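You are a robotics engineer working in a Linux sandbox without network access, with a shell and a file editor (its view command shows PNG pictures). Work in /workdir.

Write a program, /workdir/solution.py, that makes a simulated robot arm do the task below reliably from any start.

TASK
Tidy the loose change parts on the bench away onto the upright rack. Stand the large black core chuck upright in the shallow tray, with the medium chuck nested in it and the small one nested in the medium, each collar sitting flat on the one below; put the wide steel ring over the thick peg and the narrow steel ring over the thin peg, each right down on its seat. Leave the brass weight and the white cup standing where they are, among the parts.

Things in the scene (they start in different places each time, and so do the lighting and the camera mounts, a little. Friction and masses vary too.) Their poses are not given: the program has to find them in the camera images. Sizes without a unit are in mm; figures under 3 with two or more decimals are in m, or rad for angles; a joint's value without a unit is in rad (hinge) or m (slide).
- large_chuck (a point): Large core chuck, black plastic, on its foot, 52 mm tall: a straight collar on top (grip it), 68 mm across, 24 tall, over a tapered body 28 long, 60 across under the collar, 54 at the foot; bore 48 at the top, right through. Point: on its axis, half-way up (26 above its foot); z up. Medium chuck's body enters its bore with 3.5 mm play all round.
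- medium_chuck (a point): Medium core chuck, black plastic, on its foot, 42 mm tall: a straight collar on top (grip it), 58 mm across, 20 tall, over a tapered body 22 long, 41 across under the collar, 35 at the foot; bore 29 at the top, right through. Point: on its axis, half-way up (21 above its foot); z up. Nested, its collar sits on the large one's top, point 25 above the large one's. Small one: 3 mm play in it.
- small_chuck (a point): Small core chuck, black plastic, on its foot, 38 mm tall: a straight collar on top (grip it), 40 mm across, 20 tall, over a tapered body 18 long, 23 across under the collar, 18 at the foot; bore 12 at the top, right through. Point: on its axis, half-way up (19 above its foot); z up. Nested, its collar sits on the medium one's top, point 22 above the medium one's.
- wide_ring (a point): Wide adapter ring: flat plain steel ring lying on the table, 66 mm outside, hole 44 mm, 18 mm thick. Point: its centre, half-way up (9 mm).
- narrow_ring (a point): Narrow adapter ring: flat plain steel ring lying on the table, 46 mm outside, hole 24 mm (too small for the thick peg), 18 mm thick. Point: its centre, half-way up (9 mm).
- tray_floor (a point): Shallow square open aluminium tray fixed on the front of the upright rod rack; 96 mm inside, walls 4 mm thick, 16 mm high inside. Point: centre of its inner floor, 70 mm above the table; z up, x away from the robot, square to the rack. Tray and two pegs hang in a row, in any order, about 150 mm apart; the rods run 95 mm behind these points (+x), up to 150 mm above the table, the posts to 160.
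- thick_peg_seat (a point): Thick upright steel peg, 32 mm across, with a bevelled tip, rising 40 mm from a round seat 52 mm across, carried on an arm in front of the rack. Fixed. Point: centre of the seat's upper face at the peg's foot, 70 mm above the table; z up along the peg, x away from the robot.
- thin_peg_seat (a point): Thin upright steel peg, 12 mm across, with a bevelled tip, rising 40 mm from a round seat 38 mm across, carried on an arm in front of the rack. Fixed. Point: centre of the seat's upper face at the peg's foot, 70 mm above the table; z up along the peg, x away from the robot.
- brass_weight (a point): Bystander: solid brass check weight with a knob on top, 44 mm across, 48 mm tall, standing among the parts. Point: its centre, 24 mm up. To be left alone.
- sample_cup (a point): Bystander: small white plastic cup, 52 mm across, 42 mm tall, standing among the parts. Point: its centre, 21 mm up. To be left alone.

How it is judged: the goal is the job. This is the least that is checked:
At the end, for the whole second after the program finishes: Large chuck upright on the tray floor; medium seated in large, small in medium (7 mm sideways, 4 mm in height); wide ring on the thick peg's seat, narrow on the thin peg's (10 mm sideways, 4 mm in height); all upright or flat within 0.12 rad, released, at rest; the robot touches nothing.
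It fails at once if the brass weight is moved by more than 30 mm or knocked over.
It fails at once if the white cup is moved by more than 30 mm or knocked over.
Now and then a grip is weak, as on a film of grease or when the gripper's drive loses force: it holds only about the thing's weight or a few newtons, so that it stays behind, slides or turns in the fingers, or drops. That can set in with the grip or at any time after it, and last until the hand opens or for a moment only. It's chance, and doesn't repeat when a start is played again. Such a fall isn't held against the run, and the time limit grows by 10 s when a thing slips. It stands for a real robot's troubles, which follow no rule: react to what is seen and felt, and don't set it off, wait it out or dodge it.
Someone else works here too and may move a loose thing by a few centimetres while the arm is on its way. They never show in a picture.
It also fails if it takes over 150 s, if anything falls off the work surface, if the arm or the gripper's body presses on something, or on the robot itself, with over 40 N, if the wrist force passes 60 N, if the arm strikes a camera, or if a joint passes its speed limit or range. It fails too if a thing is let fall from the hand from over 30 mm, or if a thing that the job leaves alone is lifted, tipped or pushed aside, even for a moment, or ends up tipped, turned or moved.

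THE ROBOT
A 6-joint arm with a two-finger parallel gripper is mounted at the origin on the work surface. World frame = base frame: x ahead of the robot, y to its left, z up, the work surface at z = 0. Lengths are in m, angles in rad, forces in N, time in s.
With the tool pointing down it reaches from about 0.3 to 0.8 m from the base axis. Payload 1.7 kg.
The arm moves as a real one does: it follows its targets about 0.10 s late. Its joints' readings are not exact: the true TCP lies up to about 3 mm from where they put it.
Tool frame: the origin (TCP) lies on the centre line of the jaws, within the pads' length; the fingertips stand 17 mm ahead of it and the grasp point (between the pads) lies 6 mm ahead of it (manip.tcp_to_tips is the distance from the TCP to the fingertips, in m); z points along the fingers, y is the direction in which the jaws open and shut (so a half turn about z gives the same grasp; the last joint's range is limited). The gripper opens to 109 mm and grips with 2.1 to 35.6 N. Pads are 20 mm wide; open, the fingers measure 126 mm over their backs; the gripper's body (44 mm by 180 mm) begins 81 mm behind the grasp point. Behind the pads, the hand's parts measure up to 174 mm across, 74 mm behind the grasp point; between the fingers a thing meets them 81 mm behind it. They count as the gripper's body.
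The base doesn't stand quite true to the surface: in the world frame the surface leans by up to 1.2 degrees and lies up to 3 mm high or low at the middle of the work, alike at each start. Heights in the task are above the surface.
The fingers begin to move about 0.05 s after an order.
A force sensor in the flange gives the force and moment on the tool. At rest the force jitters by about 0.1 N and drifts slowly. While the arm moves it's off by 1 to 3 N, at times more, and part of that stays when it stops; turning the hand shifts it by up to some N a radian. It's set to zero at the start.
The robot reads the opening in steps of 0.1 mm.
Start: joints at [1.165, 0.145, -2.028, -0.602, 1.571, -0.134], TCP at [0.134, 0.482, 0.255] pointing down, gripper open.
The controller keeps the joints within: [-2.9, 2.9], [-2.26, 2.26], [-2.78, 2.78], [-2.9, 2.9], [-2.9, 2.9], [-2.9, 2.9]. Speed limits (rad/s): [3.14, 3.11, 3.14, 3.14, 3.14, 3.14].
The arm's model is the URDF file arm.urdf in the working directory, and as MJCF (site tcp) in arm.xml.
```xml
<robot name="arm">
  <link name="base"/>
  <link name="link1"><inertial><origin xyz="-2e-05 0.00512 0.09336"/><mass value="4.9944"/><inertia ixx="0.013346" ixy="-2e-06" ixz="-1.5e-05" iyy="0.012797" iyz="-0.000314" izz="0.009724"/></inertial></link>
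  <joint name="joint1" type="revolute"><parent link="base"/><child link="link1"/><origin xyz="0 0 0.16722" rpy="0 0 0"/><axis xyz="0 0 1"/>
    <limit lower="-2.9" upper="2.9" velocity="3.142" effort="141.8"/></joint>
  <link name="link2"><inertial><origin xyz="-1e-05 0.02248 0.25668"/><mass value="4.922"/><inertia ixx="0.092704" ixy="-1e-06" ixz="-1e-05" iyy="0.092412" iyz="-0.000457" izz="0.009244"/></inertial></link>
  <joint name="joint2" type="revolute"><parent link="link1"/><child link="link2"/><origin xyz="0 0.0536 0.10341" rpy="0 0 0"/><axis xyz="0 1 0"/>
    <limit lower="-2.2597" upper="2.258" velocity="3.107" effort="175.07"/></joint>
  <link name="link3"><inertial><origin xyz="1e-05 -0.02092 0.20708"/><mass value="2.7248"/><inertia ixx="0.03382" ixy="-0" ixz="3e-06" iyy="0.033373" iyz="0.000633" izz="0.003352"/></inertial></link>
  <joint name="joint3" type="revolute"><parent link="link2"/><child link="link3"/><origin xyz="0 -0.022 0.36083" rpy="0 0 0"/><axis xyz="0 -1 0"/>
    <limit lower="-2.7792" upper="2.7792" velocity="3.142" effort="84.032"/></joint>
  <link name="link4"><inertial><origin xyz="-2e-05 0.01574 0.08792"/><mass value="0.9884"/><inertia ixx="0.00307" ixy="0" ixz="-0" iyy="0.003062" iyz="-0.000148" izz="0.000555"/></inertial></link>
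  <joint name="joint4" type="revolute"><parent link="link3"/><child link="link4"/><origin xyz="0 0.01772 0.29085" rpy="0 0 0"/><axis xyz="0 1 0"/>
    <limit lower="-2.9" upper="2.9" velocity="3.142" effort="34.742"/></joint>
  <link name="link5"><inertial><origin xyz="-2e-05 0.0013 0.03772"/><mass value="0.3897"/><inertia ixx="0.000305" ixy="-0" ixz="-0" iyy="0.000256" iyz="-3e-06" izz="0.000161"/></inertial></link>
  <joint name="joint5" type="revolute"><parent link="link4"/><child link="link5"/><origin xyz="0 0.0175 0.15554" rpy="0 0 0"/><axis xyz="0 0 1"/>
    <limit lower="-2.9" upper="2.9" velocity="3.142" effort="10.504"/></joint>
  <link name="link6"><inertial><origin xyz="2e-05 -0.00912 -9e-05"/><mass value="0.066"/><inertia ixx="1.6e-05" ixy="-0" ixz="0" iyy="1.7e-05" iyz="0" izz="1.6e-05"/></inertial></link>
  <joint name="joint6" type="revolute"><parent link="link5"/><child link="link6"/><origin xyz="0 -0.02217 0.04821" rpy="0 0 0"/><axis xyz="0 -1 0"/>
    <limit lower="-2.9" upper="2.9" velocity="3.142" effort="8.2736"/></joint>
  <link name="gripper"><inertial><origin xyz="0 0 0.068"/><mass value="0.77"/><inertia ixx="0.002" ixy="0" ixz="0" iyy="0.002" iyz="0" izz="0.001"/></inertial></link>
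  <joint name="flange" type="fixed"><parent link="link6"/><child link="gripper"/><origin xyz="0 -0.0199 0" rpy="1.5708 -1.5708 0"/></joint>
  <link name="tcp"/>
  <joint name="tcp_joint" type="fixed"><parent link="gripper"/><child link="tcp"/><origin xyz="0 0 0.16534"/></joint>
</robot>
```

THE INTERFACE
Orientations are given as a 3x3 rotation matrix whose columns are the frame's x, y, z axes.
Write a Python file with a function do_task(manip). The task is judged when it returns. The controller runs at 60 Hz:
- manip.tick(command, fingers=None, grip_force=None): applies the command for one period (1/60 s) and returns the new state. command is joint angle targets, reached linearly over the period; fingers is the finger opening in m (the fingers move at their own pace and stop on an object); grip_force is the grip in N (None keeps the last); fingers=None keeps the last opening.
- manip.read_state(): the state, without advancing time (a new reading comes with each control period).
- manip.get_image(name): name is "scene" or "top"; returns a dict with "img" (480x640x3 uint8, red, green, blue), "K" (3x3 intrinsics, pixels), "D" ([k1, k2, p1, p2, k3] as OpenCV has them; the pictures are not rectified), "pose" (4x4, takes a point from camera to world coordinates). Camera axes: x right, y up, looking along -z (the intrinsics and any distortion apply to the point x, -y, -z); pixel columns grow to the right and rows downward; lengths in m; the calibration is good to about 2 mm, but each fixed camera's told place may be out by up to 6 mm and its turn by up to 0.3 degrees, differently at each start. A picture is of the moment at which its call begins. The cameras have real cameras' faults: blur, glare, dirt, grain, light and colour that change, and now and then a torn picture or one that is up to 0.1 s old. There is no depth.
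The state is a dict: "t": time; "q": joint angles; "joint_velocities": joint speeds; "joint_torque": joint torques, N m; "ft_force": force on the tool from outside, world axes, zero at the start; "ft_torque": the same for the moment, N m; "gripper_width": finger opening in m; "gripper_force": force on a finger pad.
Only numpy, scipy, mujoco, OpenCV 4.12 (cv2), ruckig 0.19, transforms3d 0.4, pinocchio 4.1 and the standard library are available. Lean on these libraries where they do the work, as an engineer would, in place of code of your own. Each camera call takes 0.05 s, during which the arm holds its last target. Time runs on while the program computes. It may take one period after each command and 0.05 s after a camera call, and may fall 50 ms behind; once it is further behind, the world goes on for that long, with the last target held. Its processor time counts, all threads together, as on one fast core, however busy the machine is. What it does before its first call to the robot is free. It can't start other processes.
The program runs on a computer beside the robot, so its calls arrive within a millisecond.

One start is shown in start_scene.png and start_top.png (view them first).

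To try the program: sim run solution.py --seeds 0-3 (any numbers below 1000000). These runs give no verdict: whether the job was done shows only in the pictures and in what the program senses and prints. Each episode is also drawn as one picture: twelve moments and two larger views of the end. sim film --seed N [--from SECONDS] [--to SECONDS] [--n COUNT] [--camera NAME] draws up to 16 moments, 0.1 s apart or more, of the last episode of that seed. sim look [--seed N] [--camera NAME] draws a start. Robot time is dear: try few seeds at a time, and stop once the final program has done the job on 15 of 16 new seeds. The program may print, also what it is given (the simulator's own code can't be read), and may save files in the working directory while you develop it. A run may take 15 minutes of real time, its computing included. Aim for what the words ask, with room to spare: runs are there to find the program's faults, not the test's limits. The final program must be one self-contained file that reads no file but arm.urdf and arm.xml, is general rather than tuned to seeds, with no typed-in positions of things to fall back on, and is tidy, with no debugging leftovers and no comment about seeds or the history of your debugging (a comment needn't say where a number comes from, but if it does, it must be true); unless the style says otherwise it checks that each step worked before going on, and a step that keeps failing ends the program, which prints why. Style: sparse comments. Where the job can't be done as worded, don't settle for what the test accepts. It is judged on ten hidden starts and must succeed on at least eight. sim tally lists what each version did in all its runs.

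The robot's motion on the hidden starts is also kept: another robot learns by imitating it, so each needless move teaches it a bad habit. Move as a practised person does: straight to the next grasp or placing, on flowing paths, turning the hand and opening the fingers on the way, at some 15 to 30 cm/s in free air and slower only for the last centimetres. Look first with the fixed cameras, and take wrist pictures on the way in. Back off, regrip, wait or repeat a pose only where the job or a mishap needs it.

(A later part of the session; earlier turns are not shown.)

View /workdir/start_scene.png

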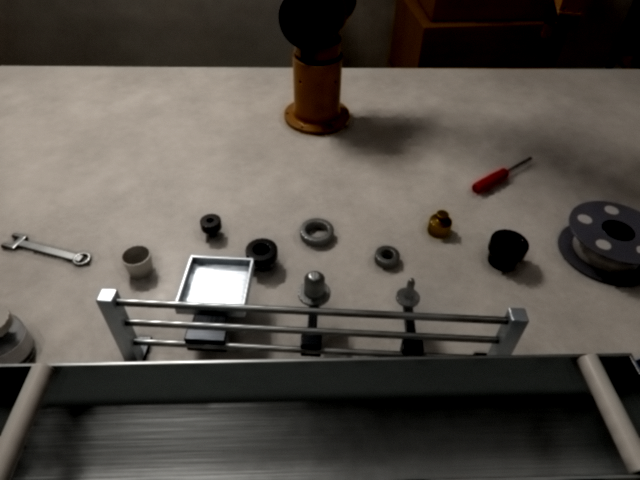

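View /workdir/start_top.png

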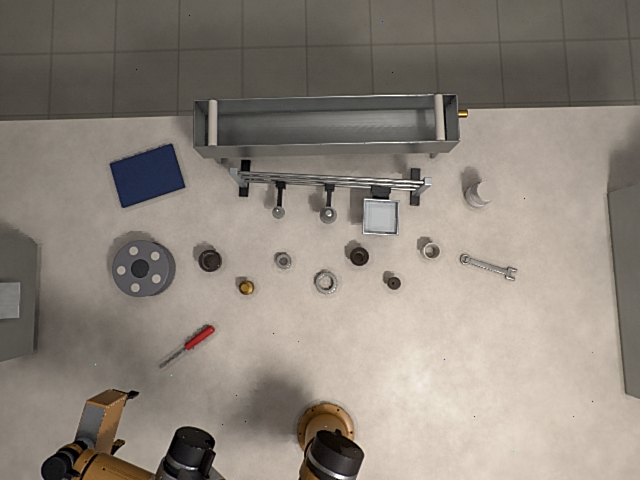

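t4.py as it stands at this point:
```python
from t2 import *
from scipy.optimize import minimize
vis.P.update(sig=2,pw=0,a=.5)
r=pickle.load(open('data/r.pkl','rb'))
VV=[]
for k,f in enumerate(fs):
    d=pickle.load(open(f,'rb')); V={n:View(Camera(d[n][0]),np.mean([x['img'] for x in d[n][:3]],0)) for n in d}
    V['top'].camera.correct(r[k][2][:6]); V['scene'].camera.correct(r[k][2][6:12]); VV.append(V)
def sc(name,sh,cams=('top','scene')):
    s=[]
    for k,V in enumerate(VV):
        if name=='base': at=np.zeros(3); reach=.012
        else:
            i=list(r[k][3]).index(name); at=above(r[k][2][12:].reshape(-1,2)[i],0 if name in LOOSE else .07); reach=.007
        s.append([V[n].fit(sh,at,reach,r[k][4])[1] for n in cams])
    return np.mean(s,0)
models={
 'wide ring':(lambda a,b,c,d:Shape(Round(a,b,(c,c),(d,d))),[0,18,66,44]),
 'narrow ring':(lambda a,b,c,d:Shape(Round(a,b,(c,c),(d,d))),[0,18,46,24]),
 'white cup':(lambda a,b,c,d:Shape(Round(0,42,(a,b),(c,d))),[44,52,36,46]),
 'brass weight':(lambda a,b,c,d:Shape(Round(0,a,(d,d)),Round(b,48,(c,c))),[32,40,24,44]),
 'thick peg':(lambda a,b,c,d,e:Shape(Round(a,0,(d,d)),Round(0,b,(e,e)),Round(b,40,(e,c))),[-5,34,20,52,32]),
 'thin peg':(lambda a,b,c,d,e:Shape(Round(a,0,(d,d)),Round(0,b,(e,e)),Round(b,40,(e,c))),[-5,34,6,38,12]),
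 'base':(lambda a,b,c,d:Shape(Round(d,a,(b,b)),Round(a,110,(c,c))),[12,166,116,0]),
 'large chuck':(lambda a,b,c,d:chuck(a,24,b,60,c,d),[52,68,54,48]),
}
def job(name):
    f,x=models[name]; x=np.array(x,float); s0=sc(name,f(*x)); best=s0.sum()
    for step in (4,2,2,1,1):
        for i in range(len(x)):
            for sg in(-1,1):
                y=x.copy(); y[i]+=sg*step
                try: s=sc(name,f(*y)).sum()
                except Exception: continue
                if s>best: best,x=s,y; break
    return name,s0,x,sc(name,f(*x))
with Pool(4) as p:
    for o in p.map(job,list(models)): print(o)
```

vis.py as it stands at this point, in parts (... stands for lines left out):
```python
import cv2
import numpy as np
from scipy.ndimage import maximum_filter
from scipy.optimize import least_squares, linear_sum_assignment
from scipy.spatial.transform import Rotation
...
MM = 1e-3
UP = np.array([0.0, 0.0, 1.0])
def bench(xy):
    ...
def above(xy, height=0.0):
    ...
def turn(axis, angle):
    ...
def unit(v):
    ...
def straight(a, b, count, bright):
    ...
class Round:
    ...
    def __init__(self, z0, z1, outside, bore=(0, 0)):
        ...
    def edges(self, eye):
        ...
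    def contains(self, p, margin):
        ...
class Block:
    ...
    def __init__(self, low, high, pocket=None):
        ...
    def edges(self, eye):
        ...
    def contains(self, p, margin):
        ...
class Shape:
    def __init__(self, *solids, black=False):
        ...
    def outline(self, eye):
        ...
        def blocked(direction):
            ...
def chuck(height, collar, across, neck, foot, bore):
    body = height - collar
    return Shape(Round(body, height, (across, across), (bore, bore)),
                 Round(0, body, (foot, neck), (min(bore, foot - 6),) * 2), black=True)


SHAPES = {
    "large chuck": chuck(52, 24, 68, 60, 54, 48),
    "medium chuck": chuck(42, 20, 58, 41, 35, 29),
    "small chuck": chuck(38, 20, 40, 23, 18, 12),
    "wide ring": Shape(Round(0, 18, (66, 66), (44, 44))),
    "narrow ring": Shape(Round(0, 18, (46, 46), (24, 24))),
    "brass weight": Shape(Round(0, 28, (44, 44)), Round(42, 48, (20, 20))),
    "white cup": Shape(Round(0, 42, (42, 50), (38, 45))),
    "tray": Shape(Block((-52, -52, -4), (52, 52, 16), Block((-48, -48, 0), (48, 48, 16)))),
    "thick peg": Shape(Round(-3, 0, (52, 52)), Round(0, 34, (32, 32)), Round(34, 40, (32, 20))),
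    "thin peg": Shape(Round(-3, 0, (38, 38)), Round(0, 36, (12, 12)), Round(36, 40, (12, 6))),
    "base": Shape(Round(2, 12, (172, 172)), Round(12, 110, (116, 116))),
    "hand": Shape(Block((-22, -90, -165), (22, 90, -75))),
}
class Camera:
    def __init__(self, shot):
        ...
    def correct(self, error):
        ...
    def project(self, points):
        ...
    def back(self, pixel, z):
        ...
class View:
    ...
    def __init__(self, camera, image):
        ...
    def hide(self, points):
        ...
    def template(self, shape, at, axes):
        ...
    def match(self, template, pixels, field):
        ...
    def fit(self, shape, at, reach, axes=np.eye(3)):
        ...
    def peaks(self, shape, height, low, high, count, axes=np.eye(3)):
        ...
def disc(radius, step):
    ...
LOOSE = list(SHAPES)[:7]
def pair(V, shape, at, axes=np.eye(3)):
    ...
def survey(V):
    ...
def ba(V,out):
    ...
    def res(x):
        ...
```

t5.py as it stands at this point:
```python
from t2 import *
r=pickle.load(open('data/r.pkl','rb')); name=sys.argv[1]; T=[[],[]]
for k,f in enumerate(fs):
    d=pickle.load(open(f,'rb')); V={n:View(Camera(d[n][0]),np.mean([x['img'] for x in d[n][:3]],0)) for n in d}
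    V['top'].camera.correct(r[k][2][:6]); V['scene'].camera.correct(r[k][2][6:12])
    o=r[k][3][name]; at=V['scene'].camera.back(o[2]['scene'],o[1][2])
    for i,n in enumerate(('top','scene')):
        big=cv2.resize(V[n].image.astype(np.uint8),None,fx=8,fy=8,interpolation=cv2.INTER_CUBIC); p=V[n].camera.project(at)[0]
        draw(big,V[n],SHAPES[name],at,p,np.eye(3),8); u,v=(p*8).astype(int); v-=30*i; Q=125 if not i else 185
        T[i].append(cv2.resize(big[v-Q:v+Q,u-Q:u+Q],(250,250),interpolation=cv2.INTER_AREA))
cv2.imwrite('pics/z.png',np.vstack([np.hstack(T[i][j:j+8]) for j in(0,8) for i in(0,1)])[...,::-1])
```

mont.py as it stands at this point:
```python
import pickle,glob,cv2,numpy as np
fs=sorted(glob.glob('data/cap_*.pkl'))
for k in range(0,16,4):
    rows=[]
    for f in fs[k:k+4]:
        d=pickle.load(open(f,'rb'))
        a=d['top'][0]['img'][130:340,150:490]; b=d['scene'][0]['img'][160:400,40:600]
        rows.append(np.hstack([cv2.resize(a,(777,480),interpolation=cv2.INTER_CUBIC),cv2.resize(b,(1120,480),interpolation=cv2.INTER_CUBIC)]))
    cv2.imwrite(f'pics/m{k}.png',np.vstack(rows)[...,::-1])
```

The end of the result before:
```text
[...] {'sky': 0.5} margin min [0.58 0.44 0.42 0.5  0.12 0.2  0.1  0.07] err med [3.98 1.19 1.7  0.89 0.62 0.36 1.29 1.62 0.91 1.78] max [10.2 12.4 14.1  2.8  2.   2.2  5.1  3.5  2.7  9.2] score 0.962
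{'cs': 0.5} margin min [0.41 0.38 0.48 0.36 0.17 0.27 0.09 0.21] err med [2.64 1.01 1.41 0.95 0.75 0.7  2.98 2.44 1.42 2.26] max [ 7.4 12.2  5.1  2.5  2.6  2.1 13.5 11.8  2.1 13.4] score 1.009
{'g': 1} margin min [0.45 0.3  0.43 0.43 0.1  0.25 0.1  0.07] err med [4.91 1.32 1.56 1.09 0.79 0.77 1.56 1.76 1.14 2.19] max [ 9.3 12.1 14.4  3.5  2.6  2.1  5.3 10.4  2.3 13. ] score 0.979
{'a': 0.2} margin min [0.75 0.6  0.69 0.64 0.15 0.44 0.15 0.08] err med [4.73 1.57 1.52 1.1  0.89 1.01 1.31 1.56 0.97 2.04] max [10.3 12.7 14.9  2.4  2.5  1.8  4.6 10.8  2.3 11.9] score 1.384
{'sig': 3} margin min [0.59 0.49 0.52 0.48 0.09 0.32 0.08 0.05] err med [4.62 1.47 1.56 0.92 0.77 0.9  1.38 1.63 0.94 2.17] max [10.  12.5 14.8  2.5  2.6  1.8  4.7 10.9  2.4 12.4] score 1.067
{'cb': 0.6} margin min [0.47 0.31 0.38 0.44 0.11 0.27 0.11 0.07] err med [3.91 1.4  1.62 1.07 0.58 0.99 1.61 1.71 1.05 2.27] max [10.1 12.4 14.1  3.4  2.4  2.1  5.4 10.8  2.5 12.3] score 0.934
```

```bash
cd /workdir; cat > solution.py <<'E'
"""Put three nesting chucks and two rings away on the rack.

Things are found by matching their projected outlines to the edges in the two fixed cameras.
A thing's position is the centre of its foot. A hand pose is (x, y, z, yaw, pitch) of the TCP.
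"""
from collections import namedtuple

import cv2
import mujoco
import numpy as np
from ruckig import InputParameter, Ruckig, Trajectory
from scipy.ndimage import maximum_filter
from scipy.optimize import least_squares, linear_sum_assignment
from scipy.spatial.transform import Rotation

cv2.setNumThreads(1)

MM = 1e-3
DT = 1 / 60
UP = np.array([0.0, 0.0, 1.0])
LEVEL = np.eye(3)

RACK_HEIGHT = 0.07
RACK_PITCH = 0.15
TIPS = 0.017
WIDEST = 0.109
GRIP_FORCE = 18.0
TRAVEL_SPEED = 0.28
LIFT_SPEED = 0.22
INNER_REACH = 0.38
ATTEMPTS = 4

# grip: fingertips above the part's foot; rest: its foot above its support's; entry: length of the way in.
Part = namedtuple("Part", "across height grip support rest entry")
PARTS = {
    "wide ring": Part(0.066, 0.018, 0.004, "thick peg", 0.0, 0.040),
    "narrow ring": Part(0.046, 0.018, 0.004, "thin peg", 0.0, 0.040),
    "large chuck": Part(0.068, 0.052, 0.031, "tray", 0.0, 0.016),
    "medium chuck": Part(0.058, 0.042, 0.026, "large chuck", 0.030, 0.022),
    "small chuck": Part(0.040, 0.038, 0.022, "medium chuck", 0.024, 0.018),
}
BYSTANDERS = ["brass weight", "white cup"]
LOOSE = list(PARTS) + BYSTANDERS
PEGS = ["thick peg", "thin peg"]


class Mishap(Exception):
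    """A step went wrong and may be tried again."""


class GiveUp(Exception):
    """The job can't be finished."""


def bench(xy):
    """Height of the work surface, from touching it with the fingertips."""
    xy = np.asarray(xy)
    return -0.0026 - 0.007 * (xy[..., 0] - 0.5) + 0.0078 * xy[..., 1]


def above(xy, height=0.0):
    xy = np.asarray(xy)[..., :2]
    return np.concatenate([xy, (bench(xy) + height)[..., None]], -1)


def turn(yaw, pitch=0.0):
    return Rotation.from_euler("ZY", np.stack(np.broadcast_arrays(yaw, pitch), -1)).as_matrix()


def unit(v):
    return v / (np.linalg.norm(v, axis=-1, keepdims=True) + 1e-12)


def apart(a, b):
    return np.linalg.norm(np.asarray(a)[..., :2] - np.asarray(b)[..., :2], axis=-1)


def disc(radius, step):
    line = np.arange(-int(radius / step), int(radius / step) + 1) * step
    grid = np.stack(np.meshgrid(line, line), -1).reshape(-1, 2)
    return grid[np.hypot(*grid.T) <= radius + step / 2]


# ---------------------------------------------------------------- shapes
# Sizes are in mm. An edge sample holds a point, its tangent and the direction of its brighter side.

def straight(a, b, spacing, bright):
    count = max(1, int(np.linalg.norm(b - a) / spacing))
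    points = a + (np.arange(count)[:, None] + 0.5) / count * (b - a)
    return np.stack(np.broadcast_arrays(points, unit(b - a), bright), 1)


class Round:
    """Frustum about z, with diameters as (bottom, top)."""

    def __init__(self, z0, z1, outside, bore=(0, 0)):
        self.z = np.array([z0, z1]) * MM
        self.r, self.bore = np.array(outside) * MM / 2, np.array(bore) * MM / 2
        rims = []
        for z, r, side in [*zip(self.z, self.r, (1, -1)), *zip(self.z, self.bore, (-1, 1))]:
            a = np.linspace(0, 2 * np.pi, int(2 * np.pi * r / 0.004), endpoint=False)
            out = np.c_[np.cos(a), np.sin(a), 0 * a]
            rims.append(np.stack([r * out + z * UP, np.cross(UP, out), side * out], 1))
        self.fixed = np.vstack(rims)

    def edges(self, eye):
        edges = [self.fixed]
        slope = (self.r[1] - self.r[0]) / (self.z[1] - self.z[0])
        cosine = (self.r[0] + slope * (eye[2] - self.z[0])) / max(np.hypot(*eye[:2]), 1e-6)
        if abs(cosine) < 1:
            for a in np.arctan2(eye[1], eye[0]) + np.arccos(cosine) * np.array([-1, 1]):
                out = np.array([np.cos(a), np.sin(a), 0])
                edges.append(straight(*(self.r[:, None] * out + self.z[:, None] * UP), 0.004, out))
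        return np.vstack(edges)

    def contains(self, p, margin):
        z, r = p[..., 2], np.hypot(p[..., 0], p[..., 1])
        s = (z - self.z[0]) / (self.z[1] - self.z[0])
        inside = (z > self.z[0] + margin) & (z < self.z[1] - margin)
        inside &= r < self.r[0] + s * (self.r[1] - self.r[0]) - margin
        if self.bore[1]:
            inside &= r > self.bore[0] + s * (self.bore[1] - self.bore[0]) + margin
        return inside


class Block:
    """Box between two corners, less an optional pocket."""

    def __init__(self, low, high, pocket=None):
        self.low, self.high, self.pocket = np.array(low) * MM, np.array(high) * MM, pocket
        self.corners = np.array(np.meshgrid(*zip(self.low, self.high))).reshape(3, -1).T
        edges = [straight(start, start + step, 0.005, np.zeros(3))
                 for k, step in enumerate(np.diag(self.high - self.low))
                 for start in self.corners[self.corners[:, k] == self.low[k]]]
        self.fixed = np.vstack(edges + ([pocket.fixed] if pocket else []))

    def edges(self, eye):
        return self.fixed

    def contains(self, p, margin):
        inside = np.all((p > self.low + margin) & (p < self.high - margin), -1)
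        return inside & ~self.pocket.contains(p, -margin) if self.pocket else inside


# Weights of inner edges and of the silhouette, and how far an edge's brighter side can be trusted.
Finish = namedtuple("Finish", "crease silhouette polarity")
BLACK, STEEL, PLAIN = Finish(0.3, 1.0, 0.6), Finish(1.0, 0.5, 0.6), Finish(0.5, 1.0, 0.0)


class Shape:
    def __init__(self, finish, *solids):
        self.finish, self.solids = finish, solids
        self.points = np.vstack([s.fixed[:, 0] for s in solids])
        self.radius, self.top = apart(self.points, (0, 0)).max(), self.points[:, 2].max()
        self.steps = np.geomspace(MM, 0.8 * np.linalg.norm(np.ptp(self.points, axis=0)), 22)[:, None, None]

    def outline(self, eye):
        """The edge samples that can be seen from eye, and their weights."""
        def blocked(samples, way):
            probes = samples[:, 0] + way * self.steps * unit(eye - samples[:, 0])
            return np.any([s.contains(probes, 0.3 * MM).any(0) for s in self.solids], 0)

        edges = np.vstack([s.edges(eye) for s in self.solids])
        edges = edges[~blocked(edges, 1)]
        points, tangents, bright = edges.transpose(1, 0, 2)
        crease = blocked(edges, -1)
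        if self.finish is BLACK:
            outer = np.hypot(*points[:, :2].T) > max(s.bore.max() for s in self.solids) + MM
            bright[~crease & outer] = unit(points[~crease & outer] * [1, 1, 0])
        else:
            bright[~crease & (points[:, 2] > self.top - MM)] = 0
        weights = np.where(crease, self.finish.crease, self.finish.silhouette)
        return points, tangents, bright, weights * np.linalg.norm(np.cross(tangents, unit(eye - points)), axis=1)


def chuck(height, collar, across, neck, foot, bore):
    lower_bore = min(bore, foot - 6)
    return Shape(BLACK, Round(height - collar, height, (across, across), (bore, bore)),
                 Round(0, height - collar, (foot, neck), (lower_bore, lower_bore)))


SHAPES = {
    "large chuck": chuck(52, 24, 68, 60, 54, 48),
    "medium chuck": chuck(42, 20, 58, 41, 35, 29),
    "small chuck": chuck(38, 20, 40, 23, 18, 12),
    "wide ring": Shape(STEEL, Round(0, 18, (66, 66), (44, 44))),
    "narrow ring": Shape(STEEL, Round(0, 18, (46, 46), (24, 24))),
    "brass weight": Shape(PLAIN, Round(0, 28, (44, 44)), Round(42, 48, (20, 20))),
    "white cup": Shape(PLAIN, Round(0, 42, (42, 50), (38, 45))),
    "tray": Shape(PLAIN, Block((-52, -52, -4), (52, 52, 16), Block((-48, -48, 0), (48, 48, 16)))),
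    "thick peg": Shape(PLAIN, Round(-3, 0, (52, 52)), Round(0, 34, (32, 32)), Round(34, 40, (32, 20))),
    "thin peg": Shape(PLAIN, Round(-3, 0, (38, 38)), Round(0, 34, (12, 12)), Round(34, 40, (12, 5))),
    "robot base": Shape(PLAIN, Round(2, 12, (172, 172)), Round(12, 110, (116, 116))),
}


# ---------------------------------------------------------------- vision

class Camera:
    def __init__(self, shot):
        self.K, self.D, self.told = (np.array(shot[key], float) for key in ("K", "D", "pose"))
        self.correct(np.zeros(6))

    def correct(self, error):
        self.eye = self.told[:3, 3] + error[:3]
        self.axes = cv2.Rodrigues(error[3:])[0] @ self.told[:3, :3] * [1, -1, -1]

    def project(self, points):
        # cv2.projectPoints also builds Jacobians, which is too slow for whole search grids.
        local = (np.reshape(points, (-1, 3)) - self.eye) @ self.axes
        x, y = local[:, 0] / local[:, 2], local[:, 1] / local[:, 2]
        k1, k2, p1, p2, k3 = self.D
        r2 = x * x + y * y
        radial = 1 + r2 * (k1 + r2 * (k2 + r2 * k3))
        u = x * radial + 2 * p1 * x * y + p2 * (r2 + 2 * x * x)
        v = y * radial + 2 * p2 * x * y + p1 * (r2 + 2 * y * y)
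        return np.c_[u, v] * np.diag(self.K)[:2] + self.K[:2, 2]


class View:
    """A picture as edges, normalised by the contrast around them."""

    def __init__(self, camera, image):
        self.camera, self.image = camera, image
        mean = np.ones((1, 3)) / 3
        light = cv2.GaussianBlur(np.square(image.astype(np.float32) + 10), (0, 0), 0.5)
        gain = cv2.pow(cv2.blur(cv2.transform(light, mean), (9, 9)), -1.5) * (3 / 16)
        gx, gy = cv2.Scharr(light, -1, 1, 0), cv2.Scharr(light, -1, 0, 1)
        xx, yy, xy = (cv2.transform(a * b, mean) * gain for a, b in ((gx, gx), (gy, gy), (gx, gy)))
        power = xx + yy
        noise = max(6 * float(np.median(power[::4, ::4])), 200)
        scale = 1 / (0.5 * power + cv2.GaussianBlur(power, (0, 0), 2) + noise)
        signed = [cv2.transform(g, mean) * np.sqrt(gain * power) for g in (gx, gy)]
        self.edges = cv2.merge([f * scale for f in (xx - yy, 2 * xy, *signed)])
        self.hide([])

    def hide(self, bodies):
        """Disregard the picture behind these sets of points."""
        self.open = np.ones(self.image.shape[:2], np.float32)
        for points in bodies:
            hull = cv2.convexHull(self.camera.project(points).round().astype(np.int32))
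            cv2.fillConvexPoly(self.open, hull, 0)
            cv2.polylines(self.open, [hull], True, 0, 2)
        self.masked = bool(bodies)

    def match(self, shape, places, axes=LEVEL):
        """How well the shape fits at each of some neighbouring places, and how much of it is in view."""
        centre, project = places.mean(0), self.camera.project
        points, tangents, bright, weights = shape.outline((self.camera.eye - centre) @ axes)
        pixels, along, side = (project(centre + (points + MM * d) @ axes.T) for d in (0, tangents, bright))
        nx, ny = unit((along - pixels) @ [[0, 1], [-1, 0]]).T
        sign = shape.finish.polarity * np.sign(np.sum((side - pixels) * np.c_[nx, ny], 1))
        either = 1 - abs(sign)
        weights = (weights / weights.sum()).astype(np.float32)
        pattern = np.c_[either * (nx * nx - ny * ny), either * 2 * nx * ny, sign * nx, sign * ny] * weights[:, None]
        grid = (project(places) - project(centre)).astype(np.float32)[:, None] + pixels.astype(np.float32)
        found = cv2.remap(self.edges, grid, None, cv2.INTER_LINEAR)
        seen = np.ones(len(places))
        if self.masked:
            shown = cv2.remap(self.open, grid, None, cv2.INTER_NEAREST)
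            found *= shown[..., None]
            seen = shown @ weights
        return found.reshape(len(places), -1) @ pattern.ravel().astype(np.float32), seen


def score(views, shape, places, axes=LEVEL):
    fit, seen = np.sum([view.match(shape, places, axes) for view in views], 0)
    return fit / np.maximum(seen, 0.3 + 0.3 * len(views))


def locate(views, shape, near, reach, axes=LEVEL):
    """The best fit within reach of near, at the same height above the bench, and its score."""
    height = near[2] - bench(near)
    for radius, step in ((reach, 0.002), (0.002, 0.0004)):
        places = above(near[:2] + disc(radius, step), height)
        scores = score(views, shape, places, axes)
        near = places[np.argmax(scores)]
    return near, float(scores.max())


def search(views, shape, height, low, high, count, axes=LEVEL):
    """The best few places for the shape in a rectangle."""
    grid = above(np.stack(np.meshgrid(*(np.arange(a, b, 0.003) for a, b in zip(low, high))), -1), height)
    scores = np.zeros(grid.shape[:2])
    for i in range(0, grid.shape[0], 40):
        for j in range(0, grid.shape[1], 40):
            tile = grid[i:i + 40, j:j + 40]
            scores[i:i + 40, j:j + 40] = score(views, shape, tile.reshape(-1, 3), axes).reshape(tile.shape[:2])
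    peaks = scores == maximum_filter(scores, 11)
    return grid[peaks][np.argsort(-scores[peaks])[:count]]


def sight(views, shape, near, axes=LEVEL):
    """Fit the shape in each view by itself, allowing for cameras that don't agree yet."""
    first, a = locate(views[:1], shape, near, 0.006, axes)
    second, b = locate(views[1:], shape, first, 0.016, axes)
    return (a + b) / 2, first, second


def find_rack(views):
    top, tray = views[:1], SHAPES["tray"]
    centre = search(top, tray, RACK_HEIGHT, (0.52, -0.3), (0.76, 0.3), 1)[0]
    yaw = max(np.arange(-0.2, 0.2, 0.02), key=lambda a: locate(top, tray, centre, 0.006, turn(a))[1])
    fits = {}
    for peg in PEGS:
        for slot in (-2, -1, 1, 2):
            spot = (centre + slot * RACK_PITCH * turn(yaw)[:, 1])[:2]
            near = search(top, SHAPES[peg], RACK_HEIGHT, spot - 0.025, spot + 0.025, 1)[0]
            fits[peg, slot] = sight(views, SHAPES[peg], near)
    rows = [list(zip(PEGS, slots)) for slots in ((-1, 1), (1, -1), (1, 2), (2, 1), (-1, -2), (-2, -1))]
    row = max(rows, key=lambda keys: sum(fits[key][0] for key in keys))
    return {"tray": sight(views, tray, centre, turn(yaw)), **{key[0]: fits[key] for key in row}}, yaw


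def find_loose(views, front):
    """Share the likely spots in front of the rack out among the loose things."""
    spots, fits = [], {}
    for name in LOOSE:
        for near in search(views[:1], SHAPES[name], 0.0, (0.33, -0.42), (front, 0.42), 8):
            fit = sight(views, SHAPES[name], near)
            k = next((k for k, spot in enumerate(spots) if apart(spot, fit[1]) < 0.04), len(spots))
            if k == len(spots):
                spots.append(fit[1])
            if fit[0] > fits.get((name, k), [-1])[0]:
                fits[name, k] = fit
    table = [[fits.get((name, k), [-9])[0] for k in range(len(spots))] for name in LOOSE]
    return {name: fits[name, k] for name, k in zip(LOOSE, linear_sum_assignment(table, maximize=True)[1])}


def align_cameras(views, fits):
    """Correct the cameras so that they agree on the things found and on the robot's base."""
    heights = np.array([fit[1][2] - bench(fit[1]) for fit in fits.values()])
    pixels = []
    for k, view in enumerate(views):
        base = locate([view], SHAPES["robot base"], np.zeros(3), 0.016)[0]
        pixels.append(view.camera.project([fit[k + 1] for fit in fits.values()] + [base]))

    def misfit(x):
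        places = np.vstack([above(x[12:].reshape(-1, 2), heights), np.zeros(3)])
        errors = [x[:12] / 0.0025]
        for view, error, seen in zip(views, x[:12].reshape(2, 6), pixels):
            view.camera.correct(error)
            errors.append((view.camera.project(places) - seen).ravel() / 0.5)
        return np.concatenate(errors)

    start = np.r_[np.zeros(12), np.ravel([fit[1][:2] for fit in fits.values()])]
    best = least_squares(misfit, start, loss="soft_l1", x_scale=0.003, ftol=1e-4).x
    misfit(best)
    return dict(zip(fits, above(best[12:].reshape(-1, 2), heights)))


# ---------------------------------------------------------------- motion

def stroke(distance, speed, acceleration=1.0, start=0.0, end=0.0):
    """Distance covered after each period of a jerk-limited move."""
    if abs(distance) < 1e-5:
        return np.array([distance])
    limits, profile = InputParameter(1), Trajectory(1)
    limits.current_velocity, limits.target_position, limits.target_velocity = [start], [abs(distance)], [end]
    limits.max_velocity, limits.max_acceleration, limits.max_jerk = [speed], [acceleration], [8 * acceleration]
    Ruckig(1).calculate(limits, profile)
    times = np.linspace(0, profile.duration, int(np.ceil(profile.duration / DT)) + 1)[1:]
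    return np.sign(distance) * np.array([profile.at_time(t)[0][0] for t in times])


def overlay(start, *moves):
    """Sum of moves, each given as (first period, offsets)."""
    ticks = np.arange(max(first + len(offsets) for first, offsets in moves))
    path = np.tile(start, (len(ticks), 1))
    for first, offsets in moves:
        path[first:] += offsets[np.minimum(ticks[:len(ticks) - first], len(offsets) - 1)]
    return path


def vertical(heights):
    return np.outer(heights, [0, 0, 1, 0, 0])


class Arm:
    FLIP = np.diag([1.0, -1.0, -1.0])

    def __init__(self, manip):
        self.manip = manip
        self.model = mujoco.MjModel.from_xml_path("arm.xml")
        self.data = mujoco.MjData(self.model)
        self.state = manip.read_state()
        self.q = np.array(self.state["q"])
        position, axes = self.forward(self.q)
        self.pose = np.r_[position, np.arctan2(axes[1, 0], axes[0, 0]), 0.0]
        self.opening = WIDEST
        self.pushes = [self.state["ft_force"][2]]

    def forward(self, q):
        self.data.qpos[:] = q
        mujoco.mj_kinematics(self.model, self.data)
        return self.data.site_xpos[0].copy(), self.data.site_xmat[0].reshape(3, 3).copy()

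    def inverse(self, pose, q):
        goal, jacobian = turn(*pose[3:]) @ self.FLIP, np.zeros((6, 6))
        for _ in range(20):
            position, axes = self.forward(q)
            error = np.r_[pose[:3] - position, cv2.Rodrigues(goal @ axes.T)[0].ravel()]
            if np.abs(error).max() < 2e-5:
                break
            mujoco.mj_comPos(self.model, self.data)
            mujoco.mj_jacSite(self.model, self.data, jacobian[:3], jacobian[3:], 0)
            q = q + np.linalg.solve(jacobian, error)
        return q

    @property
    def tcp(self):
        return self.forward(self.state["q"])[0]

    @property
    def width(self):
        return self.state["gripper_width"]

    @property
    def push(self):
        """Recent rise of the upward force, which leaves out the sensor's drift."""
        return self.pushes[-1] - np.median(self.pushes[-30:])

    def step(self, pose):
        q = self.inverse(pose, self.q)
        if np.any(np.abs(q) > self.model.jnt_range[:, 1] - 0.01) or np.abs(q - self.q).max() > 2.8 * DT:
            raise GiveUp("the move is beyond the arm's joint limits")
        self.pose, self.q = np.array(pose), q
        self.state = self.manip.tick(q, fingers=self.opening, grip_force=GRIP_FORCE)
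        self.pushes.append(self.state["ft_force"][2])

    def wait(self, seconds, until=lambda: False):
        for _ in range(round(seconds / DT)):
            if until():
                return
            self.step(self.pose)

    def follow(self, path, brake=lambda: False, touch=np.inf):
        """Run along a path; True if it ended early on the brake condition or on a push from below."""
        for k, pose in enumerate(path):
            self.step(pose)
            if self.push > touch:
                self.step(np.r_[pose[:2], min(self.tcp[2], pose[2] + 0.004), pose[3:]])
                return True
            if brake():
                for at in k + np.cumsum(np.linspace(1, 0, 14)[1:]):
                    self.step([np.interp(at, np.arange(len(path)), column) for column in path.T])
                return True
        return False


# ---------------------------------------------------------------- the job

class Job:
    def __init__(self, manip):
        self.manip, self.arm = manip, Arm(manip)
        self.cameras, self.at, self.placed = {}, {}, []
        self.rack_yaw, self.held, self.offset = 0.0, None, None

    def view(self, name, frames=1):
        shots = [self.manip.get_image(name) for _ in range(frames)]
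        if name not in self.cameras:
            self.cameras[name] = Camera(shots[0])
        image = shots[0]["img"] if frames == 1 else np.median([shot["img"] for shot in shots], 0)
        return View(self.cameras[name], image)

    def survey(self):
        for _ in range(ATTEMPTS):
            self.cameras = {}
            views = [self.view("top", 3), self.view("scene", 3)]
            fits, yaw = find_rack(views)
            fits.update(find_loose(views, fits["tray"][1][0] - 0.06))
            unclear = [name for name, fit in fits.items() if fit[0] < 0.28]
            if not unclear:
                break
        else:
            raise GiveUp("can't make out the " + ", ".join(unclear))
        self.at, self.rack_yaw = align_cameras(views, fits), yaw
        for name in self.at:
            self.screen(views, name)
            self.at[name] = locate(views, SHAPES[name], self.at[name], 0.006, turn(yaw))[0]
        note("survey", {n: (round(f[0], 2), self.at[n].round(4).tolist()) for n, f in fits.items()})

    def rods(self):
        along = turn(self.rack_yaw)
        middle = np.mean([self.at[name] for name in PEGS + ["tray"]], 0) + 0.095 * along[:, 0]
        return above(middle + np.outer(np.linspace(-0.32, 0.32, 33), along[:, 1]), 0.15)

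    def screen(self, views, name, near=None):
        """Mask whatever stands between the cameras and the named thing."""
        near = self.at[name] if near is None else near
        for view in views:
            eye = view.camera.eye
            bodies = [at + SHAPES[other].points @ turn(self.rack_yaw).T for other, at in self.at.items()
                      if other not in (name, self.held) and apart(at, near) > 0.02
                      and np.linalg.norm(eye - at) < np.linalg.norm(eye - near)]
            ends = self.rods()[[0, -1]]
            view.hide(bodies + [np.vstack([ends + 0.008 * UP, ends - 0.008 * UP])])

    def clearance(self, path, opening, ignore=()):
        """Least gap at each pose between the hand with its load and everything known, taken as pillars."""
        pillars = [(*at[:2], SHAPES[name].radius, at[2] + SHAPES[name].top) for name, at in self.at.items()
                   if name not in (*ignore, self.held, "tray")]
        if "tray" not in ignore:
            cells = self.at["tray"] + 0.035 * np.c_[disc(1.5, 1.0), np.zeros(9)] @ turn(self.rack_yaw).T
            pillars += [(x, y, 0.024, z + SHAPES["tray"].top) for x, y, z in cells]
        pillars = np.array(pillars + [(x, y, 0.014, z + 0.01) for x, y, z in self.rods()])
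        # Rows of x, y, z of an underside and its radius.
        hand = [(0, side * (opening / 2 + 0.004), -TIPS, 0.011) for side in (-1, 1)]
        hand += [(0, y, 0.068, 0.028) for y in np.linspace(-0.07, 0.07, 5)]
        hand = np.array(hand)
        points = path[:, None, :3] + hand[:, :3] @ turn(path[:, 3], path[:, 4]).transpose(0, 2, 1)
        radii = hand[:, 3]
        if self.held:
            load = path[:, None, :3] + [0, 0, self.offset[2]]
            points, radii = np.concatenate([points, load], 1), np.append(radii, PARTS[self.held].across / 2)
        beside = apart(points[:, :, None], pillars) - radii[:, None] - pillars[:, 2]
        return np.maximum(beside, points[:, :, None, 2] - pillars[:, 3]).min((1, 2))

    def crossing(self, goal):
        """Level move to the goal, bowed if it would come near the base or carry a load over a bystander."""
        start, change = self.arm.pose, (goal - self.arm.pose) * [1, 1, 0, 1, 1]
        length = max(np.hypot(*change[:2]), 0.2 * np.abs(change[3:]).max(), MM)
        share = stroke(length, TRAVEL_SPEED)[:, None] / length
        side = np.r_[-change[1], change[0], 0, 0, 0] / length

        def fault(bow):
            line = start + share * change + 4 * share * (1 - share) * bow * side
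            cost = abs(bow) + 20 * max(0, INNER_REACH - apart(line, (0, 0)).min())
            for name in BYSTANDERS if self.held else []:
                cost += 2 * max(0, 0.065 - apart(line, self.at[name]).min())
            return cost

        return share * change + 4 * share * (1 - share) * min(np.linspace(-0.3, 0.3, 31) * length, key=fault) * side

    def route(self, goal, opening, leave=0.0):
        """Up, across and down, overlapped as far as the obstacles allow; the first `leave` is straight up."""
        start, across = self.arm.pose, self.crossing(goal)
        margin = min(0.016, *self.clearance(np.array([start + vertical([leave])[0], goal]), opening) - MM)
        line = overlay(start, (0, across))[::3]
        floor = max(start[2] + leave, goal[2])
        peak = next((z for z in floor + np.arange(0, 0.2, 0.01) if z >= goal[2] + 0.01
                     and self.clearance(np.c_[line[:, :2], np.full(len(line), z), line[:, 3:]], opening).min() > margin),
                    floor + 0.2)
        up = vertical(stroke(peak - start[2], LIFT_SPEED))
        down = stroke(goal[2] - peak, LIFT_SPEED)
        if start[2] >= peak:
            down = stroke(goal[2] - peak, np.clip((peak - goal[2]) / (len(across) * DT), 0.08, LIFT_SPEED))
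        down = vertical(down)
        free = int(np.searchsorted(up[:, 2], leave - MM))

        def clear(path):
            return self.clearance(path[free::2], opening).min() > margin - MM

        delay = next((k for k in range(max(free - 5, 0), len(up), 2) if clear(overlay(start, (0, up), (k, across)))),
                     len(up))
        arrive = delay + len(across)
        for k in range(max(arrive - len(down) + 4, len(up) - 6, 0), max(arrive, len(up)) + 4, 3):
            path = overlay(start, (0, up), (delay, across), (k, down))
            if clear(path):
                break
        return path

    def grasp_pose(self, name):
        """Jaws as near parallel to the rack as the neighbours allow."""
        part, at = PARTS[name], self.at[name]
        opening = min(part.across + 0.036, WIDEST)
        turns = np.radians([0, 15, -15, 30, -30, 45, -45, 60, -60, 75, -75, 90])
        poses = np.array([[*at[:2], at[2] + part.grip + TIPS, self.rack_yaw + a, 0] for a in turns])
        gaps = self.clearance(poses, opening, [name])
        return poses[np.argmax(np.minimum(gaps, 0.014))], opening

    def recheck(self, name):
        """Look for the part just before closing in; True if it has been moved."""
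        for _ in range(2):
            views = [self.view("scene")]
            self.screen(views, name)
            found, fit = locate(views, SHAPES[name], self.at[name], 0.004)
            if fit < 0.45:
                moved, moved_fit = locate(views, SHAPES[name], self.at[name], 0.07)
                note("recheck wide", name, fit, moved_fit, moved - self.at[name])
                if moved_fit > max(fit + 0.08, 0.36):
                    self.at[name] = moved
                    return True
            note("recheck", name, fit, found - self.at[name])
            if fit > 0.3:
                return False
        raise Mishap(f"the {name} isn't where it was")

    def holding(self):
        return abs(self.arm.width - PARTS[self.held].across) < 0.004

    def pick(self, name, leave):
        arm, part = self.arm, PARTS[name]
        for _ in range(ATTEMPTS):
            grasp, opening = self.grasp_pose(name)
            hover = grasp + vertical([part.height - part.grip + 0.012])[0]
            path = self.route(hover, max(opening, arm.opening), leave)
            k = int(np.argmax(path[:, 2] >= arm.pose[2] + leave - MM))
            arm.follow(path[:k])
            arm.opening, leave = opening, 0.0
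            arm.follow(path[k:])
            if not self.recheck(name):
                break
        if arm.follow(overlay(hover, (0, vertical(stroke(grasp[2] - hover[2], 0.08)))), touch=6.0):
            raise Mishap(f"a finger met something beside the {name}")
        arm.opening = 0.0
        arm.wait(1.2, lambda: arm.state["gripper_force"] > 0.7 * GRIP_FORCE)
        self.held, self.offset = name, self.at[name] - arm.tcp
        note("gripped", name, arm.width, self.offset)
        if not self.holding():
            raise Mishap(f"the jaws missed the {name}")
        seen, fit = self.look_at_load(self.at[name], 0.008)
        note("after grip", fit, seen - arm.tcp)
        self.offset = seen - arm.tcp if fit > 0.3 else self.offset * [1, 0, 1]

    def look_at_load(self, near, reach):
        view, arm = self.view("scene"), self.arm
        self.screen([view], self.held, near)
        return locate([view], SHAPES[self.held], near, reach)

    def seat(self, name):
        return self.at[PARTS[name].support] + PARTS[name].rest * UP

    def place(self, name):
        arm, part, seat = self.arm, PARTS[name], self.seat(name)
        self.offset = turn(self.rack_yaw - arm.pose[3]) @ self.offset
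        hover = np.r_[seat + (part.entry + 0.010) * UP - self.offset, self.rack_yaw, 0]
        if arm.follow(self.route(hover, part.across, 0.008), brake=lambda: not self.holding()):
            raise Mishap(f"the {name} slipped out")
        arm.wait(0.12)
        seen, fit = self.look_at_load(arm.tcp + self.offset, 0.012)
        note("hover", fit, seen - arm.tcp - self.offset, arm.tcp - arm.pose[:3])
        self.offset = seen - arm.tcp
        goal = seat - self.offset
        shift = np.r_[goal[:2] - hover[:2], 0, 0, 0] * stroke(1.0, 8.0, 80.0)[:, None]
        drop = stroke(goal[2] + 0.003 - hover[2], 0.06, 0.5, end=0.012)
        drop = np.r_[drop, drop[-1] - 0.012 * DT * np.arange(1, 45)]
        touched = arm.follow(overlay(hover, (0, shift), (0, vertical(drop))), touch=3.0)
        note("touch", touched, arm.tcp[2] - goal[2], arm.width)
        if arm.tcp[2] - goal[2] > 0.004:
            raise Mishap(f"the {name} caught on the {part.support}")
        self.at[name] = np.r_[(arm.tcp + self.offset)[:2], seat[2]]
        self.held, arm.opening = None, part.across + 0.02
        arm.wait(0.5, lambda: arm.width > part.across + 0.012)
        views = [self.view("scene")]
        self.screen(views, name)
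        found, fit = locate(views, SHAPES[name], self.at[name], 0.008)
        note("released", fit, found - self.at[name], found - seat)
        self.placed.append(name)

    def run(self):
        self.survey()
        rings = sorted(list(PARTS)[:2], key=lambda name: apart(self.at[name], self.arm.pose))
        leave = 0.0
        for name in rings + list(PARTS)[2:]:
            self.pick(name, leave)
            self.place(name)
            leave = PARTS[name].height - PARTS[name].grip + 0.004
        self.arm.follow(overlay(self.arm.pose, (0, vertical(stroke(0.06, LIFT_SPEED)))))


def note(*a):
    pass


def do_task(manip):
    try:
        Job(manip).run()
    except (GiveUp, Mishap) as reason:
        print("Stopped:", reason)
E
cat > wrap.txt <<'E'

import pickle as _pk, time as _tm, traceback as _tb
np.set_printoptions(precision=4, suppress=True, linewidth=200)
_do = do_task
class _Rec:
    def __init__(s, m): s.m=m; s.log=[]; s.pics=[]; s.notes=[]; s.tcp_to_tips=m.tcp_to_tips; s.t=0
    def read_state(s): return s.m.read_state()
    def tick(s, q, fingers=None, grip_force=None):
        r=s.m.tick(q, fingers=fingers, grip_force=grip_force); s.t=r['t']
        s.log.append(np.r_[r['t'],q,r['q'],r['ft_force'],r['ft_torque'],r['gripper_width'],r['gripper_force'],fingers]); return r
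    def get_image(s, n):
        st=s.m.read_state(); r=s.m.get_image(n); s.pics.append((n,st,r)); return r
def do_task(manip):
    global note
    r=_Rec(manip); jobs=[]
    def note(*a):
        r.notes.append((r.t,len(r.pics)-1,a))
        print('%.2f #%d'%(r.t,len(r.pics)-1),*[(x*1000).round(1) if isinstance(x,np.ndarray) else round(x,4) if isinstance(x,float) else x for x in a])
    init=Job.__init__
    def i2(s,m): init(s,m); jobs.append(s)
    Job.__init__=i2
    try: _do(r)
    except Exception: print(_tb.format_exc())
    r.get_image('scene'); r.get_image('top')
    key='%06d'%(abs(r.pics[-1][2]['pose'][0,3])*1e6); print('KEY',key)
    _pk.dump(dict(log=np.array(r.log),pics=r.pics,notes=r.notes,at=jobs[0].at,cams={n:(c.eye,c.axes) for n,c in jobs[0].cameras.items()}),open('/workdir/data/run_%s.pkl'%key,'wb'))
E
cat > dev.sh <<'E'
cd /workdir; cat solution.py wrap.txt > dev.py; sim run dev.py --seeds $1 > last.txt 2>&1
python - <<'P'
import re,os
t=open('last.txt').read(); print(t)
for s,k in re.findall(r'seed (\d+): .*?KEY (\d+)',t,re.S): os.replace(f'data/run_{k}.pkl',f'data/s{s}.pkl')
P
E
cat > t6.py <<'E'
import pickle,glob,time,numpy as np
import solution as S
np.set_printoptions(precision=2,suppress=True,linewidth=200)
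class Fake:
    def __init__(s,d): s.d=d; s.k=0
    def read_state(s): return dict(q=np.array([1.165, 0.145, -2.028, -0.602, 1.571, -0.134]),ft_force=np.zeros(3))
    def get_image(s,n): s.k+=1; return s.d[n][s.k%5]
r=pickle.load(open('data/r.pkl','rb'))
for k,f in enumerate(sorted(glob.glob('data/cap_*.pkl'))):
    N=[]; S.note=lambda *a:N.append(a)
    j=S.Job(Fake(pickle.load(open(f,'rb')))); t=time.process_time(); j.survey(); t=time.process_time()-t
    print(k,'%.2fs'%t,np.array([v[0] for v in N[0][1].values()]),np.array([S.apart(j.at[n],r[k][3][n][1])*1000 for n in j.at]).round(0), round(j.rack_yaw,2), round(np.arctan(np.divide(*(j.at['thick peg']-j.at['thin peg'])[:2]))*-1,3), np.diff(sorted(j.at[n][1] for n in S.PEGS+['tray']))*1000)
E
OMP_NUM_THREADS=1 python t6.py
```

```text
0 1.33s [0.55 0.6  0.55 0.51 0.46 0.53 0.65 0.71 0.63 0.52] [11.  8.  9.  8.  8.  9.  9.  9.  8.  8.] -0.0 -0.014 [154.16 150.63]
1 1.23s [0.56 0.6  0.56 0.53 0.5  0.51 0.61 0.75 0.7  0.58] [5. 4. 4. 5. 3. 6. 4. 5. 5. 5.] -0.02 -0.026 [146.61 150.88]
2 1.34s [0.46 0.58 0.63 0.57 0.51 0.61 0.62 0.73 0.66 0.46] [10.  8. 10. 11. 10.  8.  9.  9.  9.  9.] 0.02 0.021 [147.88 139.33]
3 1.23s [0.52 0.53 0.59 0.6  0.56 0.57 0.65 0.8  0.59 0.54] [ 7.  7.  7. 11.  6.  8.  7.  7.  8.  6.] -0.0 -0.005 [157.25 154.35]
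4 1.26s [0.5  0.52 0.44 0.57 0.58 0.58 0.56 0.74 0.67 0.48] [ 2.  2.  5. 14.  4.  3.  4.  3.  3.  4.] -0.0 0.003 [142.88 160.69]
5 1.29s [0.6  0.51 0.67 0.57 0.5  0.57 0.61 0.68 0.58 0.62] [ 1.  0.  1. 12.  3.  1.  2.  1.  2.  1.] -0.04 -0.049 [144.08 155.49]
6 1.32s [0.53 0.56 0.44 0.5  0.45 0.56 0.57 0.77 0.61 0.52] [2. 1. 3. 3. 4. 3. 4. 2. 3. 2.] 0.02 0.043 [144.43 151.47]
7 1.23s [0.52 0.56 0.59 0.45 0.63 0.59 0.65 0.76 0.57 0.41] [2. 2. 1. 4. 4. 0. 2. 1. 1. 3.] -0.0 -0.011 [149.4  154.61]
8 1.27s [0.55 0.66 0.61 0.58 0.56 0.54 0.63 0.71 0.73 0.61] [12.  9. 10. 15.  8. 10. 10. 10. 10. 10.] -0.06 -0.058 [155.96 140.05]
9 1.20s [0.42 0.47 0.62 0.45 0.52 0.56 0.64 0.58 0.62 0.53] [ 6.  1.  2. 12.  2.  2.  2.  2.  3.  0.] 0.04 -0.006 [153.97 146.97]
10 1.25s [0.53 0.57 0.49 0.58 0.57 0.47 0.58 0.68 0.63 0.51] [2. 4. 5. 7. 5. 4. 4. 5. 4. 4.] -0.06 -0.056 [142.56 147.93]
11 1.34s [0.5  0.62 0.61 0.63 0.5  0.58 0.67 0.72 0.44 0.51] [ 3.  2.  2. 14.  1.  3.  3.  3.  3.  2.] -0.04 -0.046 [146.9 157.7]
12 1.55s [0.54 0.51 0.56 0.53 0.57 0.51 0.59 0.78 0.61 0.47] [4. 4. 5. 5. 5. 5. 4. 6. 5. 5.] -0.08 -0.065 [141.89 143.47]
13 1.26s [0.49 0.58 0.45 0.68 0.53 0.54 0.67 0.59 0.72 0.58] [9. 7. 6. 8. 7. 7. 7. 6. 8. 7.] -0.08 -0.067 [147.56 147.26]
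14 1.59s [0.49 0.57 0.52 0.52 0.54 0.57 0.64 0.7  0.6  0.54] [ 4.  3.  3. 14.  2.  3.  3.  2.  2.  3.] -0.04 -0.019 [148.84 149.72]
15 1.63s [0.5  0.47 0.62 0.57 0.45 0.61 0.64 0.72 0.5  0.54] [4. 3. 4. 2. 3. 4. 3. 3. 4. 3.] -0.06 -0.036 [163.51 136.28]
```

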